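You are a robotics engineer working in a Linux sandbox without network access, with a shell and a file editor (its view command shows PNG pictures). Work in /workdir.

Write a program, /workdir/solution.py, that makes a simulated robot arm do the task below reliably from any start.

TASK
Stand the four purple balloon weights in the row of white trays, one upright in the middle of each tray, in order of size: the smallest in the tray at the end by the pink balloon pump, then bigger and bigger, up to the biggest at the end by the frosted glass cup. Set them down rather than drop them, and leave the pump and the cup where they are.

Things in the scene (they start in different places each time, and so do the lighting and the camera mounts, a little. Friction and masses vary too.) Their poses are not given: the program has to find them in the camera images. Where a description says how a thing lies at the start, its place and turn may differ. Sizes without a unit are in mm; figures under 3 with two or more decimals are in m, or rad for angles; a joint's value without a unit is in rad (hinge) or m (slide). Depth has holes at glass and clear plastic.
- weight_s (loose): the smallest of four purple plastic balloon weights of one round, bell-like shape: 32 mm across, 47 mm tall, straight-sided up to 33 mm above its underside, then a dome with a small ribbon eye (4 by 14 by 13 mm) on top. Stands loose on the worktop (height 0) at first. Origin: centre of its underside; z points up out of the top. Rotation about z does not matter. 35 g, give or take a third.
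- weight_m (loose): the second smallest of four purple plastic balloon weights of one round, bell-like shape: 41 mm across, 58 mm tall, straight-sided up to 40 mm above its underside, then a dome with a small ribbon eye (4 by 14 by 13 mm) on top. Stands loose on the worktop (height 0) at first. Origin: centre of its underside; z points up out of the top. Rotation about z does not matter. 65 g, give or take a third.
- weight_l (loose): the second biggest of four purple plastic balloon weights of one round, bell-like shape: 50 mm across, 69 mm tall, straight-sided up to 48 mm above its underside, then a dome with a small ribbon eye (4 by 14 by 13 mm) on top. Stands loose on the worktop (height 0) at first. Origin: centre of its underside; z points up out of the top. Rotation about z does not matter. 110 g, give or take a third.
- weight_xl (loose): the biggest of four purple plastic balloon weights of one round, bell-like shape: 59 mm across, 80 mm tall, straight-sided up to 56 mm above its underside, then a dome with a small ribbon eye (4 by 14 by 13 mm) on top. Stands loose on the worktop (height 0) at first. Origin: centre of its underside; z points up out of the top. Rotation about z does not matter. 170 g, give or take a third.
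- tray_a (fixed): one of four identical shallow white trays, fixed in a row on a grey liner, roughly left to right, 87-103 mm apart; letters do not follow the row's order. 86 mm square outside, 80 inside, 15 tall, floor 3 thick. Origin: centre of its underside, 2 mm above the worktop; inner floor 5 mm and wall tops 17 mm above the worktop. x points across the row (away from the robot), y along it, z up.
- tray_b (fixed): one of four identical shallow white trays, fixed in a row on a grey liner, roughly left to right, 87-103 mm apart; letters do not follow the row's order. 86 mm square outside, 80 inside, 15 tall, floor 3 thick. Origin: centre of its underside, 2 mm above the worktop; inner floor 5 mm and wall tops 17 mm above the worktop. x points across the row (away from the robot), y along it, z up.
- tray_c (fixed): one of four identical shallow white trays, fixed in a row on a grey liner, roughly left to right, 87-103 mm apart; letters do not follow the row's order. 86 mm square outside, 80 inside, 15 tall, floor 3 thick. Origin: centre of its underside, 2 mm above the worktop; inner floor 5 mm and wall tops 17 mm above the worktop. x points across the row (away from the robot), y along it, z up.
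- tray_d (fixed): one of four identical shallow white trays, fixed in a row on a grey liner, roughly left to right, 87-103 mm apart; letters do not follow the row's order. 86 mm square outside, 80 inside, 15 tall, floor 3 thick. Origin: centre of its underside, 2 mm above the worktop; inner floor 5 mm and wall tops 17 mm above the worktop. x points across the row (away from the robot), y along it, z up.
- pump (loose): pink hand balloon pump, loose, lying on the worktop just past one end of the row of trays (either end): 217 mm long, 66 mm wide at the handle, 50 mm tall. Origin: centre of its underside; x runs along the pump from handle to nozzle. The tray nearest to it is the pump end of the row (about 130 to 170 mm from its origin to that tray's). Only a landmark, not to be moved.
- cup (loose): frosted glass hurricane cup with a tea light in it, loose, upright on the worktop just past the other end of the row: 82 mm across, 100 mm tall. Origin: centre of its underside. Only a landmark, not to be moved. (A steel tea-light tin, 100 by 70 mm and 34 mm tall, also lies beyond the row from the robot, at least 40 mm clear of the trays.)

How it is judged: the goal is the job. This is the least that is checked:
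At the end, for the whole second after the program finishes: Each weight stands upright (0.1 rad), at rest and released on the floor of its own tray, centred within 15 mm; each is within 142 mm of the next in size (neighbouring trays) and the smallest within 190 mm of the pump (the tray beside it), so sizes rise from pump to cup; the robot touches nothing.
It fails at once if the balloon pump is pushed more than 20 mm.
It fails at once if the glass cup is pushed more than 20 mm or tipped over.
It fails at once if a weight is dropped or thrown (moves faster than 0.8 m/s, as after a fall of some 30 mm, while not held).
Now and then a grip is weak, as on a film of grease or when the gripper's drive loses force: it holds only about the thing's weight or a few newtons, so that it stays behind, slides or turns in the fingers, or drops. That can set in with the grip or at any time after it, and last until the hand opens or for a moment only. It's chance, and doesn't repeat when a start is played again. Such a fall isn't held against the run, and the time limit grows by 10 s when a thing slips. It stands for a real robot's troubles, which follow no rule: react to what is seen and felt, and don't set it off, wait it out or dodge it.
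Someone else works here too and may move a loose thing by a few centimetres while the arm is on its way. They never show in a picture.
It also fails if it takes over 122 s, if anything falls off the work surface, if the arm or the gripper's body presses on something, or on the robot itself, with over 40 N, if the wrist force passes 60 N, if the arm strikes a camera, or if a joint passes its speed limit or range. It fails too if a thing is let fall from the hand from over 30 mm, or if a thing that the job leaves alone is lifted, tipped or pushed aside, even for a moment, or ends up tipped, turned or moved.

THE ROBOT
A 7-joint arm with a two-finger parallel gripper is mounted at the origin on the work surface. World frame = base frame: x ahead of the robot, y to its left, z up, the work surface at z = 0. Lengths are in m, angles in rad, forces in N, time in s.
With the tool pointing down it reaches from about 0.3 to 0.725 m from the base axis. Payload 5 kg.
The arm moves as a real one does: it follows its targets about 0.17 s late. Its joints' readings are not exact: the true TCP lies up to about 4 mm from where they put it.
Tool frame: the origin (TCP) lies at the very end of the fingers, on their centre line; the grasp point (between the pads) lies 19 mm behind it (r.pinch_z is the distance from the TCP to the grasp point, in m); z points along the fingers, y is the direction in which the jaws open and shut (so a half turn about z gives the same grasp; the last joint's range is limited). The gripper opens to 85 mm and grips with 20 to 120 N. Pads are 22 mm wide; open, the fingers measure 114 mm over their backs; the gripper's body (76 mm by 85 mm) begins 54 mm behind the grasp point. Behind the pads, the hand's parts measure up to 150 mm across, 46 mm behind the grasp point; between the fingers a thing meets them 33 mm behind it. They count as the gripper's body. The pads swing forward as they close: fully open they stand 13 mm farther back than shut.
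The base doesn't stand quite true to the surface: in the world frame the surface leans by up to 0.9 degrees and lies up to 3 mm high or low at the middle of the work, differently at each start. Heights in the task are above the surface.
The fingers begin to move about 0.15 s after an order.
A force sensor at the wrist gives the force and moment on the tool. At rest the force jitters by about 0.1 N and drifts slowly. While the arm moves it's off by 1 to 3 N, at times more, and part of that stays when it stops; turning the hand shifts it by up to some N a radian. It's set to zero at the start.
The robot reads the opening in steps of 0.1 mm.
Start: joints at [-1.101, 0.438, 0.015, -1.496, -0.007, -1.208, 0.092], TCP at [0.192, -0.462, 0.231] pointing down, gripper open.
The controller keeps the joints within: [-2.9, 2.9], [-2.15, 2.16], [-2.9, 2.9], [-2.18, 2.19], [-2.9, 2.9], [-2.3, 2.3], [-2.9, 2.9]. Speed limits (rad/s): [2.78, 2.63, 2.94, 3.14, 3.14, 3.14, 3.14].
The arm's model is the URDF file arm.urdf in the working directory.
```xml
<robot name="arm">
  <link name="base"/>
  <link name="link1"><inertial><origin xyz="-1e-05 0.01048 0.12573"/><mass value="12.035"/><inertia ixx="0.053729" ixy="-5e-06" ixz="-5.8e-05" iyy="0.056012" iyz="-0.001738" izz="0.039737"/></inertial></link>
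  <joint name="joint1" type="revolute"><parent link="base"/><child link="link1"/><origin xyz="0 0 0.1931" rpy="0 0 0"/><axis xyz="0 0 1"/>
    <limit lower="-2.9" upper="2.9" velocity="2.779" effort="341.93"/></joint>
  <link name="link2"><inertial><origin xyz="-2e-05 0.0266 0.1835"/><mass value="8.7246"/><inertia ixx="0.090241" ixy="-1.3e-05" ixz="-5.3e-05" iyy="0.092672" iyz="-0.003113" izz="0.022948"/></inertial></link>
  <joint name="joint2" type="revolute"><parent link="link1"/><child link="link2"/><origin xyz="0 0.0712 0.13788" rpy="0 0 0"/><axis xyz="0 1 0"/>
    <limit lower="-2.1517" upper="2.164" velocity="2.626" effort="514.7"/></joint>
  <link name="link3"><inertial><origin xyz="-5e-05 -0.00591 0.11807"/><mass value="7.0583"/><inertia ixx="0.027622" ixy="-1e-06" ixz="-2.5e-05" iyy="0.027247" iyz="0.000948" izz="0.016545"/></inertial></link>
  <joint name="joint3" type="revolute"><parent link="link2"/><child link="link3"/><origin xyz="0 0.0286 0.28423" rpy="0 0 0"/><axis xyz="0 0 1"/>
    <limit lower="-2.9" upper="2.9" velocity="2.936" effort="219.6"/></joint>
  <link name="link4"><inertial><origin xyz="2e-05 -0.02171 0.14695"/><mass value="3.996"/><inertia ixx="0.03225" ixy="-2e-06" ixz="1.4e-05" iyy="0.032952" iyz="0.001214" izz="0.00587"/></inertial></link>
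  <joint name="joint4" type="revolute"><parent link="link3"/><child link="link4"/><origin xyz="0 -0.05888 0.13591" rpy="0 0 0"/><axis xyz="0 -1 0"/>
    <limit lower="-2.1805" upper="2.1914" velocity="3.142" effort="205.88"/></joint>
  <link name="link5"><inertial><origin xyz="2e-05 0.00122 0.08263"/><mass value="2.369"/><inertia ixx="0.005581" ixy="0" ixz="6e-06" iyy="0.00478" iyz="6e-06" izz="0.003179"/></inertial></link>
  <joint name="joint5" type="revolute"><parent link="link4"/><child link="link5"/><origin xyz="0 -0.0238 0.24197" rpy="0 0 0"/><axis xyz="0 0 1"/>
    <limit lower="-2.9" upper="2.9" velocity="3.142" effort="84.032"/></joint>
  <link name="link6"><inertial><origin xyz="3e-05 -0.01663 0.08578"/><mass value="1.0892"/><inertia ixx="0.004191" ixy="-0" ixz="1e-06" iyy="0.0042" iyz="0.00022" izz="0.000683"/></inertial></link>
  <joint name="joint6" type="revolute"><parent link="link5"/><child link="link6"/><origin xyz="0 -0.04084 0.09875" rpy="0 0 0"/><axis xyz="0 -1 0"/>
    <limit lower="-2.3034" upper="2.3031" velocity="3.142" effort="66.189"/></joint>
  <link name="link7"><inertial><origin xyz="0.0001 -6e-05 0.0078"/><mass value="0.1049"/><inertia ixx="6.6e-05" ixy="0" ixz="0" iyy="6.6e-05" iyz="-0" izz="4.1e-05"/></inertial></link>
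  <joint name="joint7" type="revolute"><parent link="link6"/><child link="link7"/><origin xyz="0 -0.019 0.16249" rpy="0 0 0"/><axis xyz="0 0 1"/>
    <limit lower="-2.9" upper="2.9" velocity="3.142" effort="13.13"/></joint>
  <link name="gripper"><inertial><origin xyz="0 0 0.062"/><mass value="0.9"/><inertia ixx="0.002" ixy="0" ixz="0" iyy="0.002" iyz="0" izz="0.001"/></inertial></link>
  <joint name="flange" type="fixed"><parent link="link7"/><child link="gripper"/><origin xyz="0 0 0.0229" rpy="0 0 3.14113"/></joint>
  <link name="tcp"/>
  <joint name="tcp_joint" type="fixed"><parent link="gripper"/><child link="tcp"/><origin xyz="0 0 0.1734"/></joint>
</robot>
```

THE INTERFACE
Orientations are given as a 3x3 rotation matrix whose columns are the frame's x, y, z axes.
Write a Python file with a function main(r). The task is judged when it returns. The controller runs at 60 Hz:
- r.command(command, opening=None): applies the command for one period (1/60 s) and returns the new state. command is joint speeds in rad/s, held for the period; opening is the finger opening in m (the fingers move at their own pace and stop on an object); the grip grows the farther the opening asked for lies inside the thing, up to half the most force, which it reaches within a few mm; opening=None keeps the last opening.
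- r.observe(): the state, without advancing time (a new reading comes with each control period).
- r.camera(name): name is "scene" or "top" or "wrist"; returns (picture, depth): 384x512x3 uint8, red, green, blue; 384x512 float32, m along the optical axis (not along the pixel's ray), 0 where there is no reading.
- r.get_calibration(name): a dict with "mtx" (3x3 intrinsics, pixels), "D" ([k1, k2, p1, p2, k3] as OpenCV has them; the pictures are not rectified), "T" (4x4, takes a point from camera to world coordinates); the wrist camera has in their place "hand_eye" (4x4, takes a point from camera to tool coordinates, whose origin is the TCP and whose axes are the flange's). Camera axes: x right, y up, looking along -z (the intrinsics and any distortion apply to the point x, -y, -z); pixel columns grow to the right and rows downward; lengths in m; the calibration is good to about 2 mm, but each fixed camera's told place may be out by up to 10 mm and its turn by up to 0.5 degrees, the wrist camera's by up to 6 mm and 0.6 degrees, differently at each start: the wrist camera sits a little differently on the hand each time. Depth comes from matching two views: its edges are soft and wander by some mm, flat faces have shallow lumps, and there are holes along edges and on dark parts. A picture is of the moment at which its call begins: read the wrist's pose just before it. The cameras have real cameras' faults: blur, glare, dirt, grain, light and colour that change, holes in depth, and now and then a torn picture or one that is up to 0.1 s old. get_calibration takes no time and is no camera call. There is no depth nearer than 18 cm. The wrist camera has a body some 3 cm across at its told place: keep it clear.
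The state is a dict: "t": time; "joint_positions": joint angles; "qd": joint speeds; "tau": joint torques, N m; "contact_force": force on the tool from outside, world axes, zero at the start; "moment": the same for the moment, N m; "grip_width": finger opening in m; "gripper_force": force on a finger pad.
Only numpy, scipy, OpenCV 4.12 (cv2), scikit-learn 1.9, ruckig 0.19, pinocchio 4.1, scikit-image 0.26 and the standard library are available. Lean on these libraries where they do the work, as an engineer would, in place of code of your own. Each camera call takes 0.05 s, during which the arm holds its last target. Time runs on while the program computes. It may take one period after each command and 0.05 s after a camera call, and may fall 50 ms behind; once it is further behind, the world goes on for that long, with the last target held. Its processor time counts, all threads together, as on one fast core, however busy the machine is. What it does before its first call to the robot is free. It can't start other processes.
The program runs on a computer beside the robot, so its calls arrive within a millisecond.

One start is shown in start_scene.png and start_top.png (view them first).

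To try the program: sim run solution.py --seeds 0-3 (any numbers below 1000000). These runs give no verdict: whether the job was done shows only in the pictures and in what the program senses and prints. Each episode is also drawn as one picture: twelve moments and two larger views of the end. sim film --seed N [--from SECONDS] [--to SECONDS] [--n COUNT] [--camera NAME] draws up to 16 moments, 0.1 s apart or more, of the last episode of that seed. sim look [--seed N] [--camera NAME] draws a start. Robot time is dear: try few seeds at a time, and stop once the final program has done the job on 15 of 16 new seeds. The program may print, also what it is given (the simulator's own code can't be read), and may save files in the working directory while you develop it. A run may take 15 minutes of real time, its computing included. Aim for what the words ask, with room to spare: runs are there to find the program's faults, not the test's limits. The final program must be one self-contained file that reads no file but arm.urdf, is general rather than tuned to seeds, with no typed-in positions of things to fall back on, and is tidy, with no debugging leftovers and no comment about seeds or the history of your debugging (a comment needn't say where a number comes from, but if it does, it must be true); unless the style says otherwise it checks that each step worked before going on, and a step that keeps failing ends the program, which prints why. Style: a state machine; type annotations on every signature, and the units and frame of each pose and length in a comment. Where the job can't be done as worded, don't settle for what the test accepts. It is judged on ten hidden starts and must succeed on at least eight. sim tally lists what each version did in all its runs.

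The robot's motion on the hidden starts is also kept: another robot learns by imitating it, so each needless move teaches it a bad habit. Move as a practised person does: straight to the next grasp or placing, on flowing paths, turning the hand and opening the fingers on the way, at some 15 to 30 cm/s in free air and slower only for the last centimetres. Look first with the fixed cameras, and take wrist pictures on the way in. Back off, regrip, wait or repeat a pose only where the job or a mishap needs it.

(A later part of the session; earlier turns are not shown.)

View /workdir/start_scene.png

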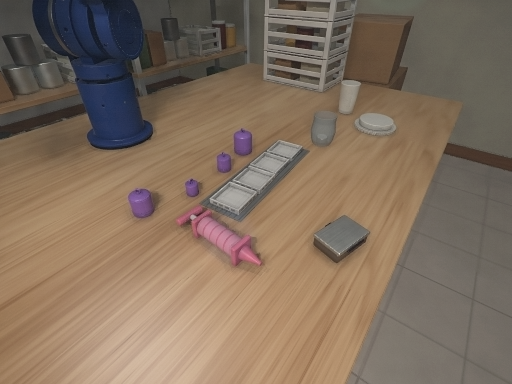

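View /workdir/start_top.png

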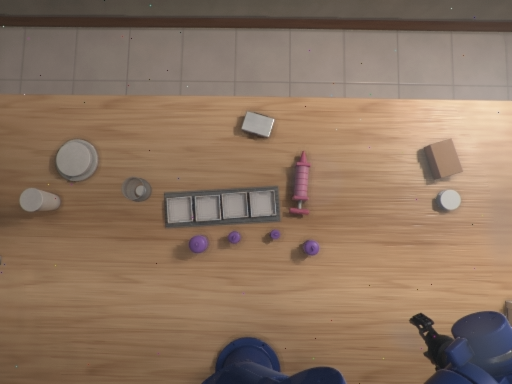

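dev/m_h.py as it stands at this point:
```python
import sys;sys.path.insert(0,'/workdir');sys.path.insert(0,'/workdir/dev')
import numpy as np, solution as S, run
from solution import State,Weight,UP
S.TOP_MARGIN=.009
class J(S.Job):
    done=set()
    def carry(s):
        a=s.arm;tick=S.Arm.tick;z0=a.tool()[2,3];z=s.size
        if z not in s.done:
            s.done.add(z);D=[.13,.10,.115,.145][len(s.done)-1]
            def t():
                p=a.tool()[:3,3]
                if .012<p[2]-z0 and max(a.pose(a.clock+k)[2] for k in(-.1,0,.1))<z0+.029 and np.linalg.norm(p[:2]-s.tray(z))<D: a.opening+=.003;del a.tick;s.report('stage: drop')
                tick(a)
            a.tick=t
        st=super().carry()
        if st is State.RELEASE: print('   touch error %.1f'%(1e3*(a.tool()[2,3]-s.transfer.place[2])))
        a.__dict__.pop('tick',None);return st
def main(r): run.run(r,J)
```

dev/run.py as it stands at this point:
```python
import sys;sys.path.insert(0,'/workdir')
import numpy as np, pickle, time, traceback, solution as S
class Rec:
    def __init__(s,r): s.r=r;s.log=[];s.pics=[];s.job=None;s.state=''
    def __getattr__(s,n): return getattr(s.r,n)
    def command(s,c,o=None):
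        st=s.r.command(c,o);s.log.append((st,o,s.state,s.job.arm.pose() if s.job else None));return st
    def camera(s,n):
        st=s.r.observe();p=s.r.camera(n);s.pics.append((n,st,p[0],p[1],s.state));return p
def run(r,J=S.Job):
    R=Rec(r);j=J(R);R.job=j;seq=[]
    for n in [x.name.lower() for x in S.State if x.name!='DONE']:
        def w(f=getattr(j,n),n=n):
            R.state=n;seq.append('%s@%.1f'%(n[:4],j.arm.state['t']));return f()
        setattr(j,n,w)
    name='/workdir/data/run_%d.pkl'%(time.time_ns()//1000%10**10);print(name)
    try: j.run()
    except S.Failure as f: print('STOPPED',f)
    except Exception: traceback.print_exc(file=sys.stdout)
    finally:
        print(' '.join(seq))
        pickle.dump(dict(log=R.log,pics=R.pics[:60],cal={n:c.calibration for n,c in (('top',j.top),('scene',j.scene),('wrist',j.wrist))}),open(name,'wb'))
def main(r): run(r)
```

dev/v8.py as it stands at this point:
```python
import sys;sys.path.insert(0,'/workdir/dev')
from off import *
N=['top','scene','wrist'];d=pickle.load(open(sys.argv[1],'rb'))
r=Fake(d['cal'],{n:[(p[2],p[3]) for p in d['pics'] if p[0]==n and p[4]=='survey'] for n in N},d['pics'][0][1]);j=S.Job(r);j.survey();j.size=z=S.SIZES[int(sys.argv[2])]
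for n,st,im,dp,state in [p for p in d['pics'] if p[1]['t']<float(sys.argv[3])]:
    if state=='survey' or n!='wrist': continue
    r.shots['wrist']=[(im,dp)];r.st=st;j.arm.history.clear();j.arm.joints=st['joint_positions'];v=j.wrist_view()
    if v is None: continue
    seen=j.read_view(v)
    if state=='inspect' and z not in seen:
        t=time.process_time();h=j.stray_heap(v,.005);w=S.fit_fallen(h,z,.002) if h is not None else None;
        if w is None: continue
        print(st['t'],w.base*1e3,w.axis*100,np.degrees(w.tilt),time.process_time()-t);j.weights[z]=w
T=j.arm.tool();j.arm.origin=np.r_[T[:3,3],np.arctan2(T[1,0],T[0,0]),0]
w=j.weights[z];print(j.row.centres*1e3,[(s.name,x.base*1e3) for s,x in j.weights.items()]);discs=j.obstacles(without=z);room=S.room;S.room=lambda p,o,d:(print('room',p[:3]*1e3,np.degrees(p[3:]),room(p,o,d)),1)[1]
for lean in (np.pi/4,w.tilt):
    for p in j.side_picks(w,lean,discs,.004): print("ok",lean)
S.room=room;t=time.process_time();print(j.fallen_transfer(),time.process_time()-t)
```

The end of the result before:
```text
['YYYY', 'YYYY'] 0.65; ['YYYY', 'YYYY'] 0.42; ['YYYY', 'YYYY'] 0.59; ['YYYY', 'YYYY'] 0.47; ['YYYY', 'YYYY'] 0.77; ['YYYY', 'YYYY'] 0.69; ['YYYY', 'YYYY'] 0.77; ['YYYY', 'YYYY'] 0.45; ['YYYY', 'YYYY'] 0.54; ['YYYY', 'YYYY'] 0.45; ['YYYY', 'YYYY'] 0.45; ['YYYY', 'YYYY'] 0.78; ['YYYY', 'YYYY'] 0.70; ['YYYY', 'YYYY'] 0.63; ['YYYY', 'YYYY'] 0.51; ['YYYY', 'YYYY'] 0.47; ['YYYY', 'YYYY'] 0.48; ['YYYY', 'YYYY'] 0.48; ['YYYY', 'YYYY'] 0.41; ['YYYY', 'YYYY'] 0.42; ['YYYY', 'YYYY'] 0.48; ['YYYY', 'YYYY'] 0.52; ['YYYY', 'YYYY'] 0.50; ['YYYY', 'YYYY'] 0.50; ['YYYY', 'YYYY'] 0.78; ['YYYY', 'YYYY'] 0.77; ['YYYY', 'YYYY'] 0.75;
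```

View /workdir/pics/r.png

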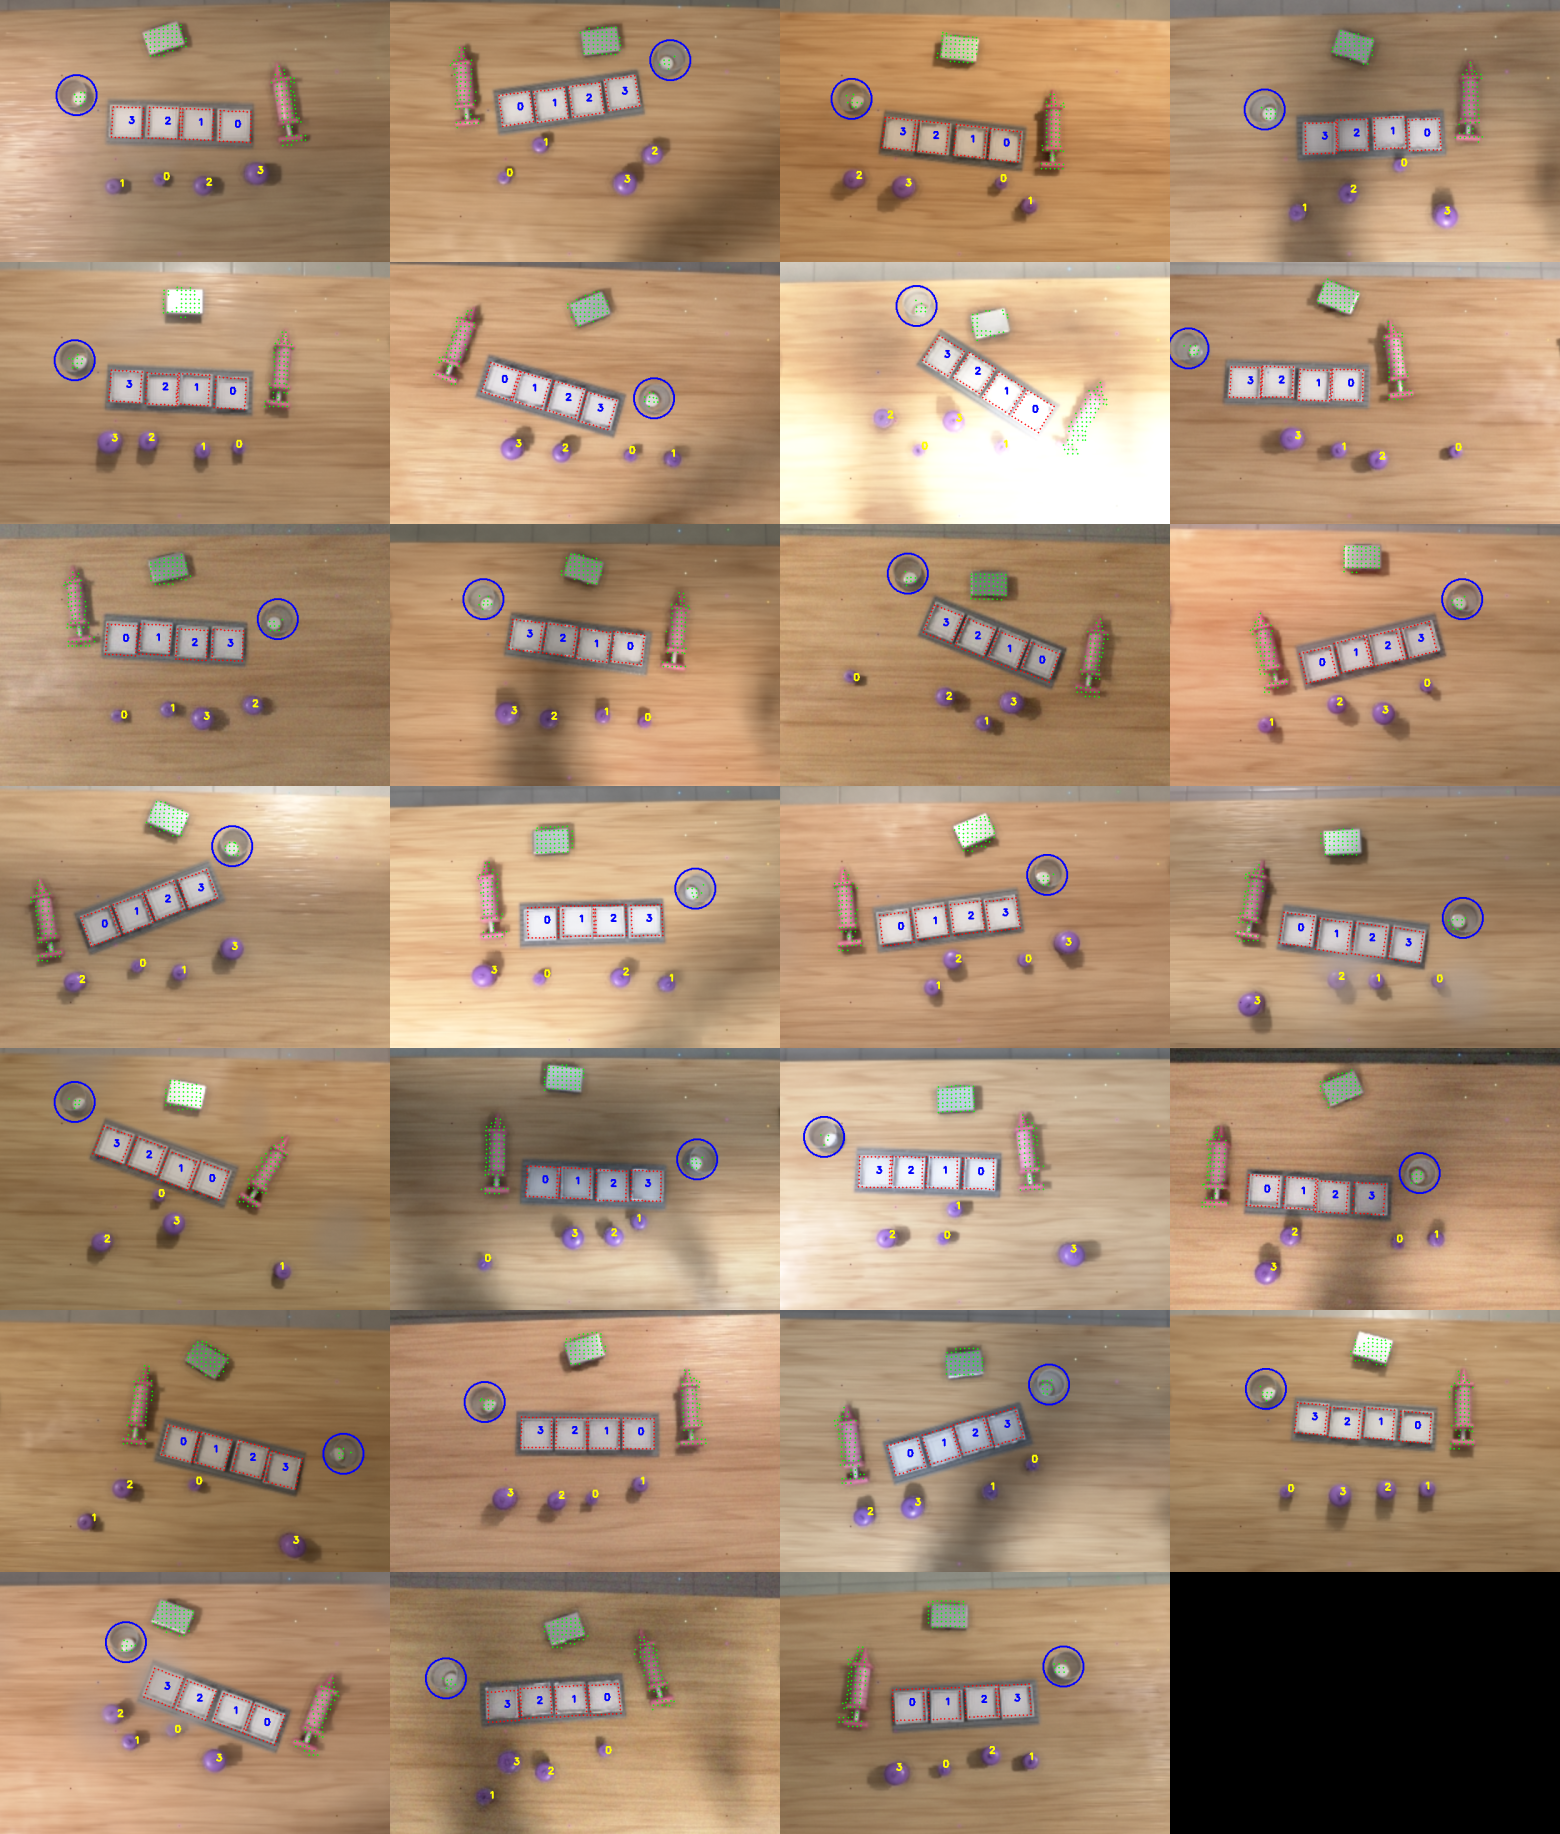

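```bash
cd /workdir; sed -i 's/pics=R.pics\[:60\],/pics=R.pics[:9]+R.pics[9:][-45:],/' dev/run.py; sim run dev/m_h.py --seeds 33-34 | grep -v drawn
```

```bash
cd /workdir; wc -l solution.py; awk 'length>100{print FILENAME": "FNR": "length}' solution.py; sed -n '/^class State/,$p' solution.py
```

```text
seed 33: ran (56.39 s, 0.31 s of it while the program computed)
  peaks (forces smoothed over 0.04 s; joint_speed as a share of its limit): {'wrist_N': 21.12, 'joint_speed': 0.4}; upsets: ['weight_s was moved 18 mm at 19.5 s']
  printed:
    /workdir/data/run_1814739677.pkl
      4.6 s  stage: drop
      4.8 s  the extra large weight slipped out of the fingers
       touch error 0.5
     10.2 s  the extra large weight stands 2.5 mm from its tray's centre
     13.0 s  stage: drop
     13.2 s  the large weight slipped out of the fingers
     15.5 s  the large weight is 90 degrees from upright
       touch error 0.9
     21.7 s  the large weight is 90 degrees from upright
     27.6 s  no touchdown felt with the large weight
       touch error -3.7
     32.6 s  stage: drop
     32.8 s  the medium weight slipped out of the fingers
     35.1 s  the medium weight is 91 degrees from upright
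       touch error -0.1
     41.5 s  the medium weight is 91 degrees from upright
       touch error 2.1
     52.3 s  stage: drop
     52.5 s  the small weight slipped out of the fingers
     54.9 s  the small weight is 84 degrees from upright
    STOPPED the small weight has fallen where the hand cannot grip it
    surv@0.0 choo@0.0 appr@0.0 grip@3.3 carr@3.7 insp@5.3 choo@6.2 appr@6.2 grip@7.1 carr@7.5 rele@9.2 choo@9.4 appr@9.4 grip@11.7 carr@12.0 insp@13.7 insp@14.6 reac@15.5 grip@16.5 carr@16.9 rele@20.4 insp@20.6 reac@21.7 grip@23.6 carr@23.9 rele@27.6 insp@27.8 choo@29.8 appr@29.8 grip@31.7 carr@32.0 insp@33.4 insp@34.2 reac@35.1 grip@37.3 carr@37.6 rele@40.2 insp@40.4 reac@41.5 grip@43.3 carr@43.9 rele@47.1 insp@47.3 choo@49.3 appr@49.3 grip@51.2 carr@51.8 insp@53.1 insp@54.0 reac@54.9
seed 34: ran (60.22 s, 0.28 s of it while the program computed)
  peaks (forces smoothed over 0.04 s; joint_speed as a share of its limit): {'wrist_N': 23.94, 'joint_speed': 0.44}
  printed:
    /workdir/data/run_1813618317.pkl
      4.3 s  stage: drop
      4.4 s  the small weight slipped out of the fingers
      6.8 s  the small weight is 90 degrees from upright
       touch error 0.1
     12.8 s  the small weight is 90 degrees from upright
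       touch error 4.7
       touch error -0.2
     24.2 s  the small weight stands 5.5 mm from its tray's centre
     27.0 s  stage: drop
     27.2 s  the medium weight slipped out of the fingers
     30.0 s  the medium weight is 90 degrees from upright
       touch error 0.6
     36.9 s  the medium weight is 90 degrees from upright
       touch error 1.3
     48.9 s  stage: drop
     49.1 s  the large weight slipped out of the fingers
     52.9 s  stage: drop
     53.0 s  the extra large weight slipped out of the fingers
       touch error 1.0
     58.8 s  the extra large weight stands 1.9 mm from its tray's centre
     58.8 s  all four weights stand in their trays
    surv@0.0 choo@0.0 appr@0.0 grip@3.4 carr@3.8 insp@5.0 insp@5.9 reac@6.8 grip@8.5 carr@9.0 rele@11.5 insp@11.7 reac@12.8 grip@14.6 carr@15.1 rele@17.9 insp@18.0 choo@20.0 appr@20.0 grip@21.1 carr@21.7 rele@23.3 choo@23.5 appr@23.5 grip@25.6 carr@26.0 insp@27.8 insp@28.6 insp@29.6 reac@30.0 grip@31.2 carr@31.6 rele@35.6 insp@35.8 reac@36.9 grip@38.7 carr@39.2 rele@42.5 insp@42.7 choo@44.6 appr@44.6 grip@47.1 carr@47.5 insp@49.8 choo@50.2 appr@50.2 grip@52.0 carr@52.4 insp@53.6 choo@54.5 appr@54.5 grip@55.4 carr@55.8 rele@57.5 choo@57.7 with@57.7
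2 run
```

```text
1431 solution.py
solution.py: 384: 101
solution.py: 396: 101
solution.py: 453: 102
solution.py: 508: 101
solution.py: 546: 101
solution.py: 573: 101
solution.py: 574: 101
solution.py: 673: 102
solution.py: 1303: 101
solution.py: 1351: 102
solution.py: 1354: 101
solution.py: 1375: 103
class State(Enum):
    SURVEY = auto()
    CHOOSE = auto()
    APPROACH = auto()
    GRIP = auto()
    CARRY = auto()
    RELEASE = auto()
    INSPECT = auto()
    REACH = auto()
    SEARCH = auto()
    WITHDRAW = auto()
    DONE = auto()


@dataclass
class Transfer:
    """One pick and place."""
    pick: Array         # hand pose
    place: Array        # hand pose
    opening: float      # m, on the way down around the weight
    weight: Weight      # as it is before
    result: Weight      # as it will be after


def open_for(size: Size) -> float:
    """The opening (m) with which the fingers pass down around a weight."""
    return min(2 * size.radius + 0.026, FULL_OPENING)


def grasp_height(size: Size) -> float:
    """TCP above a weight's underside (m): palm clear of its eye, pads clear of a tray's rim."""
    return max(size.height - PALM + PALM_GAP, RIM_HEIGHT - FLOOR_HEIGHT + 0.006)


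def distance_to_segment(point: Array, start: Array, end: Array) -> float:
    """All in world x, y, m."""
    run = end - start
    share = np.clip((point - start) @ run / (run @ run + 1e-12), 0, 1)
    return float(np.linalg.norm(start + share * run - point))


class Job:
    """The state machine. Each state's method does its step, checks it and names the next state."""

    def __init__(self, robot: Any) -> None:
        self.robot, self.arm = robot, Arm(robot)
        self.home = self.arm.pose()     # hand pose out of the fixed cameras' way
        self.top, self.scene = Camera(robot, "top", 1, 0.006), Camera(robot, "scene", 1, 0.004)
        self.wrist = Camera(robot, "wrist", 2, 0.002)
        self.row: Row
        self.bystanders = np.empty((0, 4))              # as returned by bystanders()
        self.worktop: Worktop
        self.weights: dict[Size, Weight] = {}
        self.size = SIZES[0]                            # the weight being worked on
        self.transfer: Transfer
        self.unchecked: Size | None = None              # set down, but not yet looked at
        self.tries: Counter[State | tuple[State, Size]] = Counter()

    def run(self) -> None:
        steps: dict[State, Callable[[], State]] = {
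            State.SURVEY: self.survey, State.CHOOSE: self.choose, State.APPROACH: self.approach,
            State.GRIP: self.grip, State.CARRY: self.carry, State.RELEASE: self.release,
            State.INSPECT: self.inspect, State.REACH: self.reach, State.SEARCH: self.search,
            State.WITHDRAW: self.withdraw}
        state = State.SURVEY
        while state is not State.DONE:
            state = steps[state]()

    def report(self, message: str) -> None:
        print(f"{self.arm.state['t']:5.1f} s  {message}")

    def count_try(self, what: State | tuple[State, Size], failure: str,
                  limit: int = MAX_TRIES) -> None:
        self.tries[what] += 1
        if self.tries[what] > limit:
            raise Failure(failure)

    # What is known of the scene.

    def in_world(self, point: Array) -> Array:
        """World x, y and height (m) to world x, y, z (m)."""
        return point + UP * self.worktop.z(point[:2])

    def tray(self, size: Size) -> Array:
        """Centre of a weight's tray: world x, y, m."""
        return self.row.centres[SIZES.index(size)]

    def is_placed(self, size: Size) -> bool:
        weight = self.weights[size]
        return weight.tilt < 0.05 and np.linalg.norm(weight.base[:2] - self.tray(size)) < CENTRED

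    def obstacles(self, without: Size | None = None) -> Array:
        """All that stands on the worktop: rows of world x, y, radius and world z of the top, m."""
        rims = self.row.rims() @ self.row.axes
        discs = np.vstack([self.bystanders + np.r_[self.row.shift, 0, 0],
                           np.c_[rims, np.tile([0.004, RIM_HEIGHT], (len(rims), 1))],
                           *(w.discs() for w in self.weights.values() if w.size != without)])
        here = self.arm.pose()[:2]
        discs[:, 3] += self.worktop.z(here) + (discs[:, :2] - here) @ self.worktop.lean
        return discs

    def wrist_view(self) -> View | None:
        """Take a wrist picture, and learn the worktop's level from it.

        The picture may be up to 0.1 s old. While the hand rises or falls, the level at which the
        worktop appears tells which of its recent poses the picture belongs to.
        """
        tools = self.arm.recent_tools()
        picture, here = self.robot.camera("wrist"), tools[0, :2, 3]
        view = self.wrist.view(*picture, tools[0], self.row)
        if view is None:
            return None
        climbs = tools[:, 2, 3] - tools[0, 2, 3]
        misfit = np.abs(view.plane @ np.r_[here, 1] + climbs - self.worktop.z(here))
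        if misfit.min() < misfit[0] - 0.003:
            view = self.wrist.view(*picture, tools[misfit.argmin()], self.row) or view
        self.worktop.add(here, view.plane, 0.0007 + 0.2 * np.ptp(climbs))
        return view

    def read_view(self, view: View | None, wanted: Size | None) -> bool:
        """Update trays and standing weights from a new wrist view; True if it shows the wanted."""
        if view is None:
            return False
        speed = self.arm.side_speed()
        offset = self.row.measure(view, speed)
        seen = standing_weights(view, self.row)
        if wanted is not None and wanted not in seen:
            seen = standing_weights(view, self.row, by_colour=False) | seen
        # Only the wanted weight can have strayed far.
        seen = {size: weight for size, weight in seen.items()
                if size == wanted or np.linalg.norm(weight.base - self.weights[size].base) < 0.1}
        for weight in seen.values():
            if weight.base[2] > 0 or speed > 0.06:      # then the trays are the better reference
                weight.base[:2] -= offset
        self.weights.update(seen)
        return wanted in seen

    def sees(self, size: Size) -> bool:
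        """Whether a new wrist picture shows this weight standing."""
        return self.read_view(self.wrist_view(), size)

    def stray_heap(self, view: View, margin: float) -> Array | None:
        """The fullest heap of purple points over margin (m) from all the other weights."""
        points = masked_points(view, view.purple)
        for weight in self.weights.values():
            if weight.size != self.size:
                points = points[weight.distance(points) > margin]
        return next(iter(clusters(points)), None)

    def fixed_views(self) -> Iterator[View]:
        """New views from the fixed cameras, lined up with the trays as the wrist measured them."""
        shift = np.eye(4)
        shift[:2, 3] = self.row.shift
        for camera in (self.scene, self.top):
            view = camera.view(*self.robot.camera(camera.name), shift, self.row)
            if view is not None:
                yield view

    # Planning.

    def best_order(self, todo: list[Size]) -> tuple[Size, ...]:
        """The order with the least empty travel and the fewest lifts over other weights."""
        trays = {size: self.tray(size) for size in SIZES}

        def effort(order: tuple[Size, ...]) -> float:
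            """In m of travel."""
            places = {size: weight.middle[:2] for size, weight in self.weights.items()}
            hand, total = self.arm.pose()[:2], 0.0
            for size in order:
                start, end = places.pop(size), trays[size]
                total += np.linalg.norm(start - hand)
                for other, place in places.items():
                    reach = size.radius + other.radius + 0.02
                    total += 3 * other.height * (distance_to_segment(place, start, end) < reach)
                    total += 10.0 * (np.linalg.norm(place - end) < reach - 0.01)
                hand = places[size] = end
            return total

        return min(itertools.permutations(todo), key=effort)

    def roomy_pose(self, tcp: Array, yaw: float, discs: Array) -> Array:
        """The upright hand pose at tcp (world, m) that clears the discs, turned least from yaw."""
        outline, bearing = hand_outline(open_for(self.size)), np.arctan2(tcp[1], tcp[0])
        best, least = np.r_[tcp, yaw, 0], np.inf
        for turn in sorted(np.radians(np.arange(-120, 121, 10)), key=abs):
            pose = np.r_[tcp, yaw + turn, 0]
            if abs(turn) < least and abs(pose[3] - bearing) < 2.7:
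                cost = abs(turn) + 250 * (0.015 - room(pose, outline, discs))
                best, least = (pose, cost) if cost < least else (best, least)
        return best

    def upright_transfer(self, yaw: float) -> Transfer:
        """Take the standing weight to its tray, gripping it as near to yaw (rad) as may be."""
        weight, discs = self.weights[self.size], self.obstacles(without=self.size)
        result = Weight(self.size, np.r_[self.tray(self.size), FLOOR_HEIGHT], UP)
        hold = UP * grasp_height(self.size)
        pick = self.roomy_pose(self.in_world(weight.base) + hold, yaw, discs)
        place = self.roomy_pose(self.in_world(result.base) + hold, pick[3], discs)
        return Transfer(pick, place, open_for(self.size), weight, result)

    def side_picks(self, weight: Weight, lean: float, discs: Array,
                   least_room: float) -> Iterator[tuple[Array, float]]:
        """Hand poses and openings (m) that grip a fallen weight at lean (rad) to its axis.

        Each is within reach and at least least_room (m) from the discs; the surest come first.
        """
        size, bearing = weight.size, np.arctan2(weight.base[1], weight.base[0])
        if not -0.3 < weight.tilt - lean < MAX_LEAN + 0.1:
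            return
        poses = []
        for sign in (1, -1):
            yaw = np.arctan2(-sign * weight.axis[1], -sign * weight.axis[0])
            yaw = bearing + (yaw - bearing + np.pi) % (2 * np.pi) - np.pi
            poses.append(np.r_[self.in_world(weight.base), yaw, sign * (weight.tilt - lean)])
        poses.sort(key=lambda pose: abs(pose[3] - self.arm.pose()[3]))
        aim = weight.axis * 0.65 * size.straight
        depths = (0.005,) if lean <= MAX_LEAN else (0.010, 0.005, 0.002)    # pads past the axis, m
        for depth, opening, pose in itertools.product(
                depths, (open_for(size), 2 * size.radius + 0.010), poses):
            forward = rotation(pose)[:, 2]
            behind = ((weight.base + aim - weight.outline()) @ forward).max()
            past = min(pad_setback(2 * size.radius) + depth, PALM - PALM_GAP - behind)
            pick = pose + np.r_[aim + forward * past, 0, 0]
            sweep = np.vstack([hand_outline(w) for w in np.linspace(2 * size.radius, opening, 3)])
            if room(pick, sweep, discs) > least_room and self.arm.can_follow([pick]):
                yield pick, opening

    def free_spots(self, discs: Array) -> list[Array]:
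        """Bare places on the worktop (world x, y and height 0; m), nearest to the weight first."""
        spots = np.mgrid[0.34:0.66:0.04, -0.36:0.37:0.04].reshape(2, -1).T
        gap = (np.linalg.norm(spots[:, None] - discs[:, :2], axis=2) - discs[:, 2]).min(1)
        reach = np.linalg.norm(spots, axis=1)
        spots = spots[(gap > self.size.radius + 0.045) & (reach > 0.42) & (reach < 0.66)]
        nearness = np.linalg.norm(spots - self.weights[self.size].middle[:2], axis=1)
        return [np.r_[spot, 0] for spot in spots[np.argsort(nearness)]]

    def fallen_transfer(self) -> Transfer | None:
        """A way to stand the leaning or lying weight up, or else to lay it where it can be.

        The hand cannot lie flat on the worktop, so it grips a lying weight at 45 degrees and
        swings through the vertical to 45 degrees on the other side.
        """
        weight, discs = self.weights[self.size], self.obstacles(without=self.size)
        outline, spots = hand_outline(open_for(self.size)), self.free_spots(discs)[:40]
        turns = sorted(np.radians(np.arange(-180, 180, 30)), key=abs)

        def results(pick: Array, lean: float) -> Iterator[tuple[Weight, float, float]]:
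            """Ways to put it down: the weight as it would be, the hand's yaw and pitch (rad)."""
            sign = -np.sign(weight.axis[:2] @ [np.cos(pick[3]), np.sin(pick[3])])
            if lean <= MAX_LEAN:
                for base in [np.r_[self.tray(self.size), FLOOR_HEIGHT], *spots]:
                    for turn in turns:
                        yield Weight(self.size, base, UP), pick[3] + turn, -sign * lean
                return
            for spot, turn in itertools.product(spots, turns):
                yaw = pick[3] + turn
                axis = -sign * np.array([np.cos(yaw), np.sin(yaw), 0])
                laid = Weight(self.size, spot + UP * self.size.radius
                              - axis * self.size.straight / 2, axis)
                if abs(axis @ spot) < 0.3 * np.linalg.norm(spot) and any(
                        self.side_picks(laid, MAX_LEAN, discs, 0.014)):
                    yield laid, yaw, sign * (np.pi / 2 - lean)

        for lean in sorted({0.0, min(weight.tilt / 2, MAX_LEAN), MAX_LEAN, weight.tilt}):
            for pick, opening in itertools.islice(self.side_picks(weight, lean, discs, 0.004), 2):
                held_base = (self.in_world(weight.base) - pick[:3]) @ rotation(pick)
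                for result, yaw, pitch in results(pick, lean):
                    place = np.r_[self.in_world(result.base), yaw, pitch]
                    place[:3] -= rotation(place) @ held_base
                    if (room(place, outline, discs) > 0.010
                            and self.arm.can_follow([pick, pick + vertical(0.08), place])):
                        return Transfer(pick, place, opening, weight, result)
        return None

    def top_of(self, size: Size) -> float:
        """World z (m) of a weight's highest point."""
        weight = self.weights[size]
        return self.worktop.z(weight.base[:2]) + float(weight.discs()[:, 3].max())

    # Parts of steps.

    def hop(self, goal: Array, opening: float, cruise: float, leave: float) -> float:
        """plan_hop for the empty hand at an opening (m); cruise and leave are world z, m."""
        return plan_hop(self.arm, goal, hand_outline(opening), self.obstacles(),
                        self.worktop.z(goal[:2]), FREE_SPEED, cruise, leave)

    def let_go(self) -> None:
        """Open the fingers, and wait until they are off the weight."""
        arm = self.arm
        width, give_up = arm.state["grip_width"], arm.clock + 1.5
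        arm.opening = min(max(self.transfer.opening - 0.006, width + 0.008), FULL_OPENING)
        while arm.state["grip_width"] < min(width + 0.002, arm.opening - 0.001):
            if arm.clock > give_up:
                raise Failure("the fingers do not open")
< truncated lines 308-329 >
...f.report(f"the {size.name} weight stands {error * 1000:.1f} mm from its tray's centre")
        return None if self.is_placed(size) else State.CHOOSE

    # States.

    def survey(self) -> State:
        """Find the trays, the pump's end and the weights with the fixed cameras."""
        self.count_try(State.SURVEY, "the fixed cameras do not show the trays, pump and weights")
        views = {camera: camera.view(*camera.steady_picture(), np.eye(4), None)
                 for camera in (self.top, self.scene)}
        if None in views.values():
            return State.SURVEY
        rows = {camera: find_trays(view) for camera, view in views.items()}
        # The clearer view gives the trays' spacing; both cameras then meet halfway.
        centres = max(rows.values(), key=lambda found: found[0])[1]
        errors = {camera: np.median(found - centres, axis=0) for camera, (_, found) in rows.items()}
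        if np.abs(list(errors.values())).max() < 0.04:
            halfway = np.mean(list(errors.values()), axis=0)
            centres = centres + halfway
            for camera, error in errors.items():
                camera.mount[:2, 3] += halfway - error
                views[camera].points[..., :2] += halfway - error

        pink = np.vstack([view.points[view.pink][:, :2] for view in views.values()])
        votes = [np.sum(np.linalg.norm(pink - (end + 1.5 * (end - inner)), axis=1) < 0.13)
                 for end, inner in (centres[[0, 1]], centres[[3, 2]])]
        if max(votes) < 100 + 3 * min(votes):
            return State.SURVEY
        self.row = Row(centres if votes[0] > votes[1] else centres[::-1])

        self.weights = find_weights(list(views.values()), self.row)
        if not self.weights:
            return State.SURVEY
        self.bystanders = np.vstack([bystanders(views[self.top], list(self.weights.values())),
                                     find_cup(views, self.row)])

        colour, depth = self.wrist.steady_picture()
        if not self.wrist.align_to_fingers(depth, self.arm.state["grip_width"]):
            self.report("the fingers' outline is unclear: using the wrist camera's told place")
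        close_up = self.wrist.view(colour, depth, self.arm.tool(), None)
        if close_up is None:
            return State.SURVEY
        self.worktop = Worktop(np.mean([v.plane[:2] for v in (*views.values(), close_up)], axis=0))
        self.worktop.add(self.home[:2], close_up.plane, 0.001)
        return State.CHOOSE

    def choose(self) -> State:
        """Pick the next weight."""
        todo = [size for size in SIZES if not self.is_placed(size)]
        if not todo:
            return State.WITHDRAW
        self.size = self.best_order(todo)[0]
        return State.APPROACH if self.weights[self.size].tilt == 0 else State.INSPECT

    def approach(self) -> State:
        """Bring the open fingers around the weight, steering by wrist pictures on the way."""
        arm, size = self.arm, self.size
        self.count_try((State.APPROACH, size), f"the {size.name} weight cannot be set in its tray")
        if not REACH[0] < np.linalg.norm(self.weights[size].base[:2]) < REACH[1]:
            raise Failure(f"the {size.name} weight is out of reach")
        self.transfer = self.upright_transfer(arm.pose()[3])
        last_look = self.top_of(size) + LAST_LOOK_ABOVE     # world z, m
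        leave = self.top_of(self.unchecked) + LAST_LOOK_ABOVE if self.unchecked else -np.inf
        far = np.linalg.norm(self.transfer.pick[:2] - arm.pose()[:2]) > 0.06
        cruise = self.top_of(size) + LOOK_ABOVE if far else last_look + 0.012
        arrival = self.hop(self.transfer.pick, open_for(size), max(cruise, leave + 0.012), leave)
        early_looks = [arrival - 0.08, arrival] if far else []      # s on the arm's clock
        confirmed, risen = False, False
        for _ in arm.moving():
            if np.linalg.norm(arm.jolt()) > BUMP_FORCE:
                self.back_off()
                return State.INSPECT
            if (state := self.check_last_placing()) is not None:
                arm.brake()
                return state
            if self.unchecked is None:
                arm.opening = open_for(size)
            low = arm.tool()[2, 3] < last_look + 0.003
            risen |= not low
            last = risen and low and not confirmed and arm.clock > arrival - 0.2
            if not last and not (early_looks and arm.clock >= early_looks[0]):
                continue
            early_looks = early_looks[1:]
            if not self.sees(size) and not (last and self.sees(size)):
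                if last:
                    arm.brake()
                    return State.INSPECT
                continue
            early_looks, confirmed = [], last
            if self.is_placed(size):
                arm.brake()
                return State.CHOOSE
            aim, self.transfer = self.transfer.pick, self.upright_transfer(self.transfer.pick[3])
            change = self.transfer.pick - aim
            if extent(change) > (0.022 if last else 0.08):
                self.report(f"the {size.name} weight is not where it was: aiming anew")
                arm.brake()
                return State.APPROACH
            # A large correction must be done before the fingers come down beside the weight.
            delay = np.clip(20 * (extent(change) - (0.005 if last else 0.012)), 0, 0.35)    # s
            for stroke in arm.strokes:
                if stroke.change[2] < -0.01:
                    stroke.dawdle(arm.clock, delay)
            arm.add(change, FREE_SPEED, briskness=1.5)
        return State.GRIP if confirmed else State.INSPECT

    def grip(self) -> State:
        """Close lightly on the weight, and check by the opening and the force that it is held."""
        arm, size = self.arm, self.size
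        self.count_try((State.GRIP, size), f"the {size.name} weight cannot be gripped")
        self.transfer.pick = arm.pose()
        arm.opening = 0.985 * 2 * size.radius - 0.0003
        widths: deque[float] = deque(maxlen=3)
        due, give_up = arm.clock + 0.25, arm.clock + 2.0    # s on the arm's clock
        fits, squeezes = False, 0
        while arm.clock < give_up and np.linalg.norm(arm.jolt()) < 4 * BUMP_FORCE:
            arm.tick()
            widths.append(width := arm.state["grip_width"])
            fits = abs(width - 2 * size.radius) < 0.003
            if fits and arm.state["gripper_force"] > FIRM_GRIP and np.ptp(widths) < 0.0005:
                self.wrist_view()       # with the hand at rest, for the worktop's level
                return State.CARRY
            if arm.clock > due and np.ptp(widths) < 0.0002:
                if not fits or squeezes == 4:
                    break
                arm.opening, due, squeezes = width - SQUEEZE, arm.clock + 0.2, squeezes + 1
        self.report(f"no firm grip on the {size.name} weight")
        self.let_go()
        return State.GRIP if fits and squeezes == 4 else State.INSPECT

    def carry(self) -> State:
        """Carry the weight low over the worktop and lower it until it is felt to touch."""
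        arm, size, transfer = self.arm, self.size, self.transfer
        self.count_try((State.CARRY, size), f"the {size.name} weight cannot be carried to its tray")
        weight, pick = transfer.weight, transfer.pick
        # The weight's underside and outline in the tool frame, m.
        held_base = (self.in_world(weight.base) - pick[:3]) @ rotation(pick)
        held = held_base + (weight.outline() - weight.base) @ rotation(pick)

        def above_touchdown() -> Array:
            """The hand pose at which the slow descent begins."""
            tcp = self.in_world(transfer.result.base) - rotation(transfer.place) @ held_base
            return np.r_[tcp + UP * TOUCH_ZONE, transfer.place[3:]]

        goal = above_touchdown()
        worktop = self.worktop.z(goal[:2])
        # The wrist camera has depth on a tray only from higher up.
        must_look = not self.row.measured(SIZES.index(size))
        arrival = plan_hop(arm, goal, np.vstack([hand_outline(2 * size.radius), held]),
                           self.obstacles(without=size), worktop, CARRY_SPEED,
                           cruise=max(arm.pose()[2] + 0.015, worktop + 0.11 * must_look),
                           leave=-np.inf)
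        creep = Stroke(vertical(-2 * TOUCH_ZONE), TOUCH_SPEED,
                       max(stroke.end for stroke in arm.strokes) - 0.1)
        arm.strokes.append(creep)
        easings = [creep.start - 0.35, creep.start - 0.08]      # s on the arm's clock
        arm.strokes.append(Stroke(np.zeros(5), TOUCH_SPEED, creep.end + LAG))   # feel until it stops
        lifted, empty_for = False, 0
        for _ in arm.moving():
            shut = arm.state["grip_width"] - arm.opening < 0.0002 and arm.state["gripper_force"] < 1
            empty_for = empty_for + 1 if shut else 0
            tcp = arm.tool()[:3, 3]
            if empty_for >= 2:
                self.report(f"the {size.name} weight slipped out of the fingers")
                self.weights[size] = Weight(size, np.r_[tcp[:2], 0], UP)
                arm.opening = 2 * size.radius + 0.016
                arm.brake(climb=max(worktop + INSPECT_HEIGHT - arm.pose()[2], 0))
                return State.INSPECT
            if not lifted:      # the grip's push on the worktop ends at lift-off
                lifted = tcp[2] > pick[2] + 0.003
                arm.forces.clear()
            if easings and arm.clock > easings[0]:
                easings.pop(0)
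                arm.opening += max(arm.state["gripper_force"] - LIGHT_GRIP, 0) / GRIP_RATE
            if must_look and arm.clock > arrival + 0.05:
                must_look, before = False, self.tray(size)
                self.read_view(self.wrist_view(), None)
                transfer.result.base[:2] += self.tray(size) - before
                aim, goal = goal, above_touchdown()
                arm.add(goal - aim, FREE_SPEED, briskness=1.5)
            push = TOUCH_FORCE if arm.clock > creep.start + LAG else BUMP_FORCE
            if arm.jolt()[2] > push and np.linalg.norm(tcp[:2] - goal[:2]) < 0.008:
                arm.yield_to_contact()
                break
            if np.linalg.norm(arm.jolt()) > 1.5 * BUMP_FORCE:
                self.back_off()
                return State.CARRY
        else:
            self.report(f"no touchdown felt with the {size.name} weight")
        return State.RELEASE

    def release(self) -> State:
        """Let go; the weight is looked at as the hand leaves it."""
        self.let_go()
        self.arm.finish()
        self.weights[self.size] = self.transfer.result
        if self.transfer.place[4] != 0 or not self.is_placed(self.size):
            return State.INSPECT
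        self.unchecked = self.size
        return State.CHOOSE

    def inspect(self) -> State:
        """After a mishap: look down at where the weight should be, and see how it stands."""
        arm, size = self.arm, self.size
        self.count_try((State.INSPECT, size), f"the {size.name} weight cannot be made out", MAX_LOOKS)
        self.unchecked, here, spot = None, arm.pose(), self.weights[size].middle[:2]
        level = self.worktop.z(spot) + INSPECT_HEIGHT     # world z, m
        goal = np.r_[here[:2] if np.linalg.norm(here[:2] - spot) < 0.03 else spot, level, here[3], 0]
        bearing, reach = np.arctan2(goal[1], goal[0]), np.linalg.norm(goal[:2])
        goal[:2] *= np.clip(reach, REACH[0] + 0.02, REACH[1] - 0.025) / reach
        goal[3] = np.clip(goal[3], bearing - 2.6, bearing + 2.6)
        self.hop(goal, FULL_OPENING, level, level - 0.03)
        for _ in arm.moving():
            if arm.tool()[2, 3] > level - 0.05:
                arm.opening = FULL_OPENING
        arm.finish(settle=LAG)

        view = self.wrist_view()
        if view is None:
            return State.SEARCH
        if self.read_view(view, size):
            return State.CHOOSE
        heap = self.stray_heap(view, 0.005)
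        if heap is None:
            return State.SEARCH
        before, fallen = self.weights[size], fit_fallen(heap, size, view.tolerance)
        self.weights[size] = fallen or Weight(size, np.r_[heap[:, :2].mean(0), 0], UP)
        if fallen is None:
            return State.INSPECT if np.linalg.norm(heap[:, :2].mean(0) - spot) > 0.02 else State.SEARCH
        # It may still be rolling: two looks must agree.
        at_rest = np.linalg.norm(fallen.base - before.base) < 0.003 and before.tilt > 0
        return State.REACH if at_rest else State.INSPECT

    def reach(self) -> State:
        """Bring the open fingers around a weight that leans or lies."""
        arm, size = self.arm, self.size
        self.report(f"the {size.name} weight is {np.degrees(self.weights[size].tilt):.0f} degrees "
                    "from upright")
        transfer = self.fallen_transfer()
        if transfer is None:
            raise Failure(f"the {size.name} weight has fallen where the hand cannot grip it")
        self.transfer, arm.opening = transfer, transfer.opening
        self.hop(transfer.pick, arm.opening, self.top_of(size) + LAST_LOOK_ABOVE, -np.inf)
        for _ in arm.moving():
            if np.linalg.norm(arm.jolt()) > BUMP_FORCE:
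                self.back_off()
                return State.INSPECT
        return State.GRIP

    def search(self) -> State:
        """Find a lost weight with the fixed cameras, moving out of their way if need be."""
        size = self.size
        self.count_try((State.SEARCH, size), f"the {size.name} weight cannot be found")
        for view in self.fixed_views():
            heap = self.stray_heap(view, 0.015)
            if heap is not None:
                self.weights[size] = Weight(size, np.r_[heap[:, :2].mean(0), 0], UP)
                return State.INSPECT
        self.hop(self.home, FULL_OPENING, self.home[2], -np.inf)
        self.arm.finish(settle=LAG)
        return State.SEARCH

    def withdraw(self) -> State:
        """Rise clear of the last weight, and check with the fixed cameras that none has moved."""
        arm = self.arm
        clear = self.top_of(self.size) + LAST_LOOK_ABOVE + 0.025    # world z, m
        arm.add(vertical(max(clear - arm.pose()[2], 0)), RISE_SPEED)
        arm.finish(settle=LAG)
        if (state := self.check_last_placing()) is not None:
            return state
        for view in self.fixed_views():
            for size, weight in standing_weights(view, self.row).items():
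                if np.linalg.norm(weight.base[:2] - self.tray(size)) > 0.015:
                    self.report(f"the {size.name} weight seems to have been moved")
                    self.weights[size] = weight
                    return State.CHOOSE
        self.report("all four weights stand in their trays")
        return State.DONE


def main(r: Any) -> None:
    try:
        Job(r).run()
    except Failure as failure:
        print(f"Stopped: {failure}.")
```

```bash
cd /workdir; grep -nE "^(def|class) " solution.py | awk -F'[ (:]' '{printf "%s:%s ",$1,$3}'; echo; sed -i 's/seen=j.read_view(v)/seen=[z] if j.read_view(v,z) else []/' dev/v8.py; OMP_NUM_THREADS=1 python3 dev/v8.py data/run_1814739677.pkl 0 99 | tail -42 | cut -c1-250; sed -n 1,140p solution.py
```

```text
73:Failure 78:Size 91:Weight 140:View 150:Camera 243:clusters 256:masked_points 264:thinned 269:fit_shape 279:fit_standing 299:single_heaps 314:standing_weights 330:is_full_set 337:find_weights 346:fit_fallen 364:weighted_median 370:row_axes 375:find_trays 414:Row 512:Worktop 531:bystanders 545:find_cup 562:rotation 567:vertical 572:extent 577:damped_solve 582:Stroke 619:Arm 755:pad_setback 760:hand_outline 773:gaps 785:room 791:plan_hop 832:State 847:Transfer 856:open_for 861:grasp_height 866:distance_to_segment 873:Job 1427:main 
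53.9667 [655.3  73.7  15.7] [  1.9   2.  100. ] 1.5703960899948393 0.13713743599999972
54.8833 [656.4  70.4  15.9] [  2.5   1.  100. ] 1.5336420024211384 0.10616171399999974
[[ 645.7  165.8]
 [ 658.    73.2]
 [ 673.3  -22.8]
 [ 694.7 -119.2]] [('small', array([656.4,  70.4,  15.9])), ('medium', array([547.2, 102.2,   0. ])), ('large', array([ 530.7, -197.8,    0. ])), ('extra large', array([ 454.7, -126.6,    0. ]))]
room [656.9  70.6  32.7] [-158.9    0. ] 0.015
room [656.9  70.6  32.7] [21.1  0. ] 0.015
ok 0.02676710248912771
room [656.9  70.6  32.7] [-158.9    0. ] 0.015
room [656.9  70.6  32.7] [21.1  0. ] 0.015
ok 0.02676710248912771
Transfer(pick=array([ 0.7,  0.1,  0. ,  0.4, -0. ]), place=array([0.6, 0.2, 0. , 0.4, 0. ]), opening=0.057999999999999996, weight=Weight(size=Size(name='small', radius=0.016, straight=0.033, height=0.047), base=array([0.7, 0.1, 0. ]), axis=array([0.,
"""Stand four balloon weights in a row of trays, smallest by the pump, biggest by the cup.

Units are m, rad, N and s. Frames:
  world  the robot's base frame; a "height" is measured above the worktop instead.
  tool   origin at the TCP, z along the fingers, y along the jaws' travel.
  row    the world's x, y turned so that x runs across the row of trays and y along it.
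A hand pose is [x, y, z, yaw, pitch]: the TCP in the world frame, the heading of the tool's
x axis, and the hand's lean about the tool's y axis (0 is pointing straight down).
"""
from __future__ import annotations

import itertools
from collections import Counter, deque
from dataclasses import dataclass
from enum import Enum, auto
from pathlib import Path
from typing import Any, Callable, Iterator

import cv2
import numpy as np
import pinocchio as pin
import ruckig
from scipy.optimize import least_squares, leastsq

Array = np.ndarray
cv2.setNumThreads(1)

PERIOD = 1 / 60                 # s
LAG = 0.2                       # s that the arm needs to catch up with its target
TIME_LIMIT = 118.0              # s
MAX_TRIES = 8                   # times that one step may be tried for one weight
MAX_LOOKS = 24                  # the same for looks after a mishap
UP = np.array([0.0, 0.0, 1.0])  # world frame

# Trays, m: middle of a wall from the tray's centre, heights, and centre-to-centre spacing.
WALL = 0.0415
RIM_HEIGHT = 0.017
FLOOR_HEIGHT = 0.005
SPACING = (0.086, 0.104)
CENTRED = 0.009                 # m; a weight farther from its tray's centre is set again
SURE = 100.0                    # trust in a wall seen at a sideways speed of 0.07 m/s
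EYE_HEIGHT = 0.013              # m
CUP_RADIUS, CUP_HEIGHT = 0.041, 0.100   # m

# Hand, m in the tool frame.
FULL_OPENING = 0.085
PAD_HALF_WIDTH = 0.011
PAD_SWING = 0.013               # the open pads end this far behind the TCP
PALM = 0.052                    # the palm lies this far behind the TCP
PALM_GAP = 0.009                # kept between the palm and a held weight
# The pads swing forward as they squeeze and so press a standing weight on the worktop.
# A light grip keeps that force low, and lets the pads slide if a touchdown comes early.
SQUEEZE = 0.0004                # m; ordered opening inside the measured one
FIRM_GRIP = 9.0                 # N on a pad, at least, for lifting
LIGHT_GRIP = 8.0                # N on a pad for the touchdown
GRIP_RATE = 22000.0             # N on a pad per m of ordered opening

# Motion.
REACH = (0.32, 0.735)                   # m from the base axis, with the hand pointing down
FREE_SPEED, CARRY_SPEED = 0.28, 0.25    # m/s
RISE_SPEED, FALL_SPEED = 0.22, 0.16     # m/s
TOUCH_SPEED = 0.015                     # m/s
OVERLAP = 0.35                  # s; a descent begins at most this long before the crossing ends
TOUCH_ZONE = 0.005              # m either side of the expected touchdown, crossed at TOUCH_SPEED
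LOOK_ABOVE = 0.070              # m; TCP above a weight's top on the way to it
LAST_LOOK_ABOVE = 0.035         # m; much lower, and the wrist camera has no depth on the weight
INSPECT_HEIGHT = 0.135          # m; TCP height from which any weight shows well
SIDE_MARGIN, TOP_MARGIN = 0.010, 0.023  # m kept from things in passing
MAX_LEAN = np.pi / 4            # rad; the hand clears the worktop at this lean
TOUCH_FORCE, BUMP_FORCE = 2.5, 10.0     # N


class Failure(Exception):
    """The job cannot go on; the message says why."""


@dataclass(frozen=True)
class Size:
    """One of the four weights; lengths in m from its axis or its underside."""
    name: str
    radius: float
    straight: float
    height: float


SIZES = (Size("small", 0.016, 0.033, 0.047), Size("medium", 0.0205, 0.040, 0.058),
         Size("large", 0.025, 0.048, 0.069), Size("extra large", 0.0295, 0.056, 0.080))


@dataclass
class Weight:
    """Where a weight is."""
    size: Size
    base: Array     # centre of the underside: world x, y and height, m
    axis: Array     # unit vector out of its top, world frame

    @property
    def tilt(self) -> float:
        """Angle from upright, rad."""
        return float(np.arccos(np.clip(self.axis[2], -1, 1)))

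    @property
    def middle(self) -> Array:
        """Middle of the straight part: world x, y and height, m."""
        return self.base + self.axis * self.size.straight / 2

    def distance(self, points: Array) -> Array:
        """Approximate signed distance (m) of points (world x, y, height) from its surface."""
        size, offset = self.size, points - self.base
        along = offset @ self.axis
        radial = np.sqrt(np.maximum((offset ** 2).sum(1) - along ** 2, 1e-12))
        crown = size.height - EYE_HEIGHT
        dome = crown - 0.7 * (crown - size.straight) * (radial / size.radius) ** 2
        body = np.maximum.reduce([radial - 0.98 * size.radius, -along, along - dome])
        eye = np.hypot(radial, along - crown - EYE_HEIGHT / 2) - 0.4 * EYE_HEIGHT
        return np.minimum(body, eye)

    def outline(self) -> Array:
        """Points (world x, y, height; m) around its underside and shoulder, and on its eye."""
        side = np.cross(self.axis, UP) if self.tilt > 0.01 else np.array([1.0, 0.0, 0.0])
        side /= np.linalg.norm(side)
        turn = np.linspace(0, 2 * np.pi, 12, endpoint=False)[:, None]
        ring = self.size.radius * (np.cos(turn) * side + np.sin(turn) * np.cross(self.axis, side))
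        return self.base + np.vstack([ring, ring + self.axis * self.size.straight,
                                      self.axis * self.size.height])

    def discs(self) -> Array:
        """The weight as obstacles: rows of world x, y, radius and height of the top, m."""
        size = self.size
        foot = self.base + UP * size.radius * np.sin(self.tilt)
        crown = foot + self.axis * (size.height - EYE_HEIGHT)
        eye = self.base + self.axis * size.height
        return np.array([[*foot[:2], size.radius, foot[2]], [*crown[:2], size.radius, crown[2]],
                         [*eye[:2], EYE_HEIGHT / 2, eye[2]]])


# ---------------------------------------------------------------------------- perception

@dataclass
class View:
```

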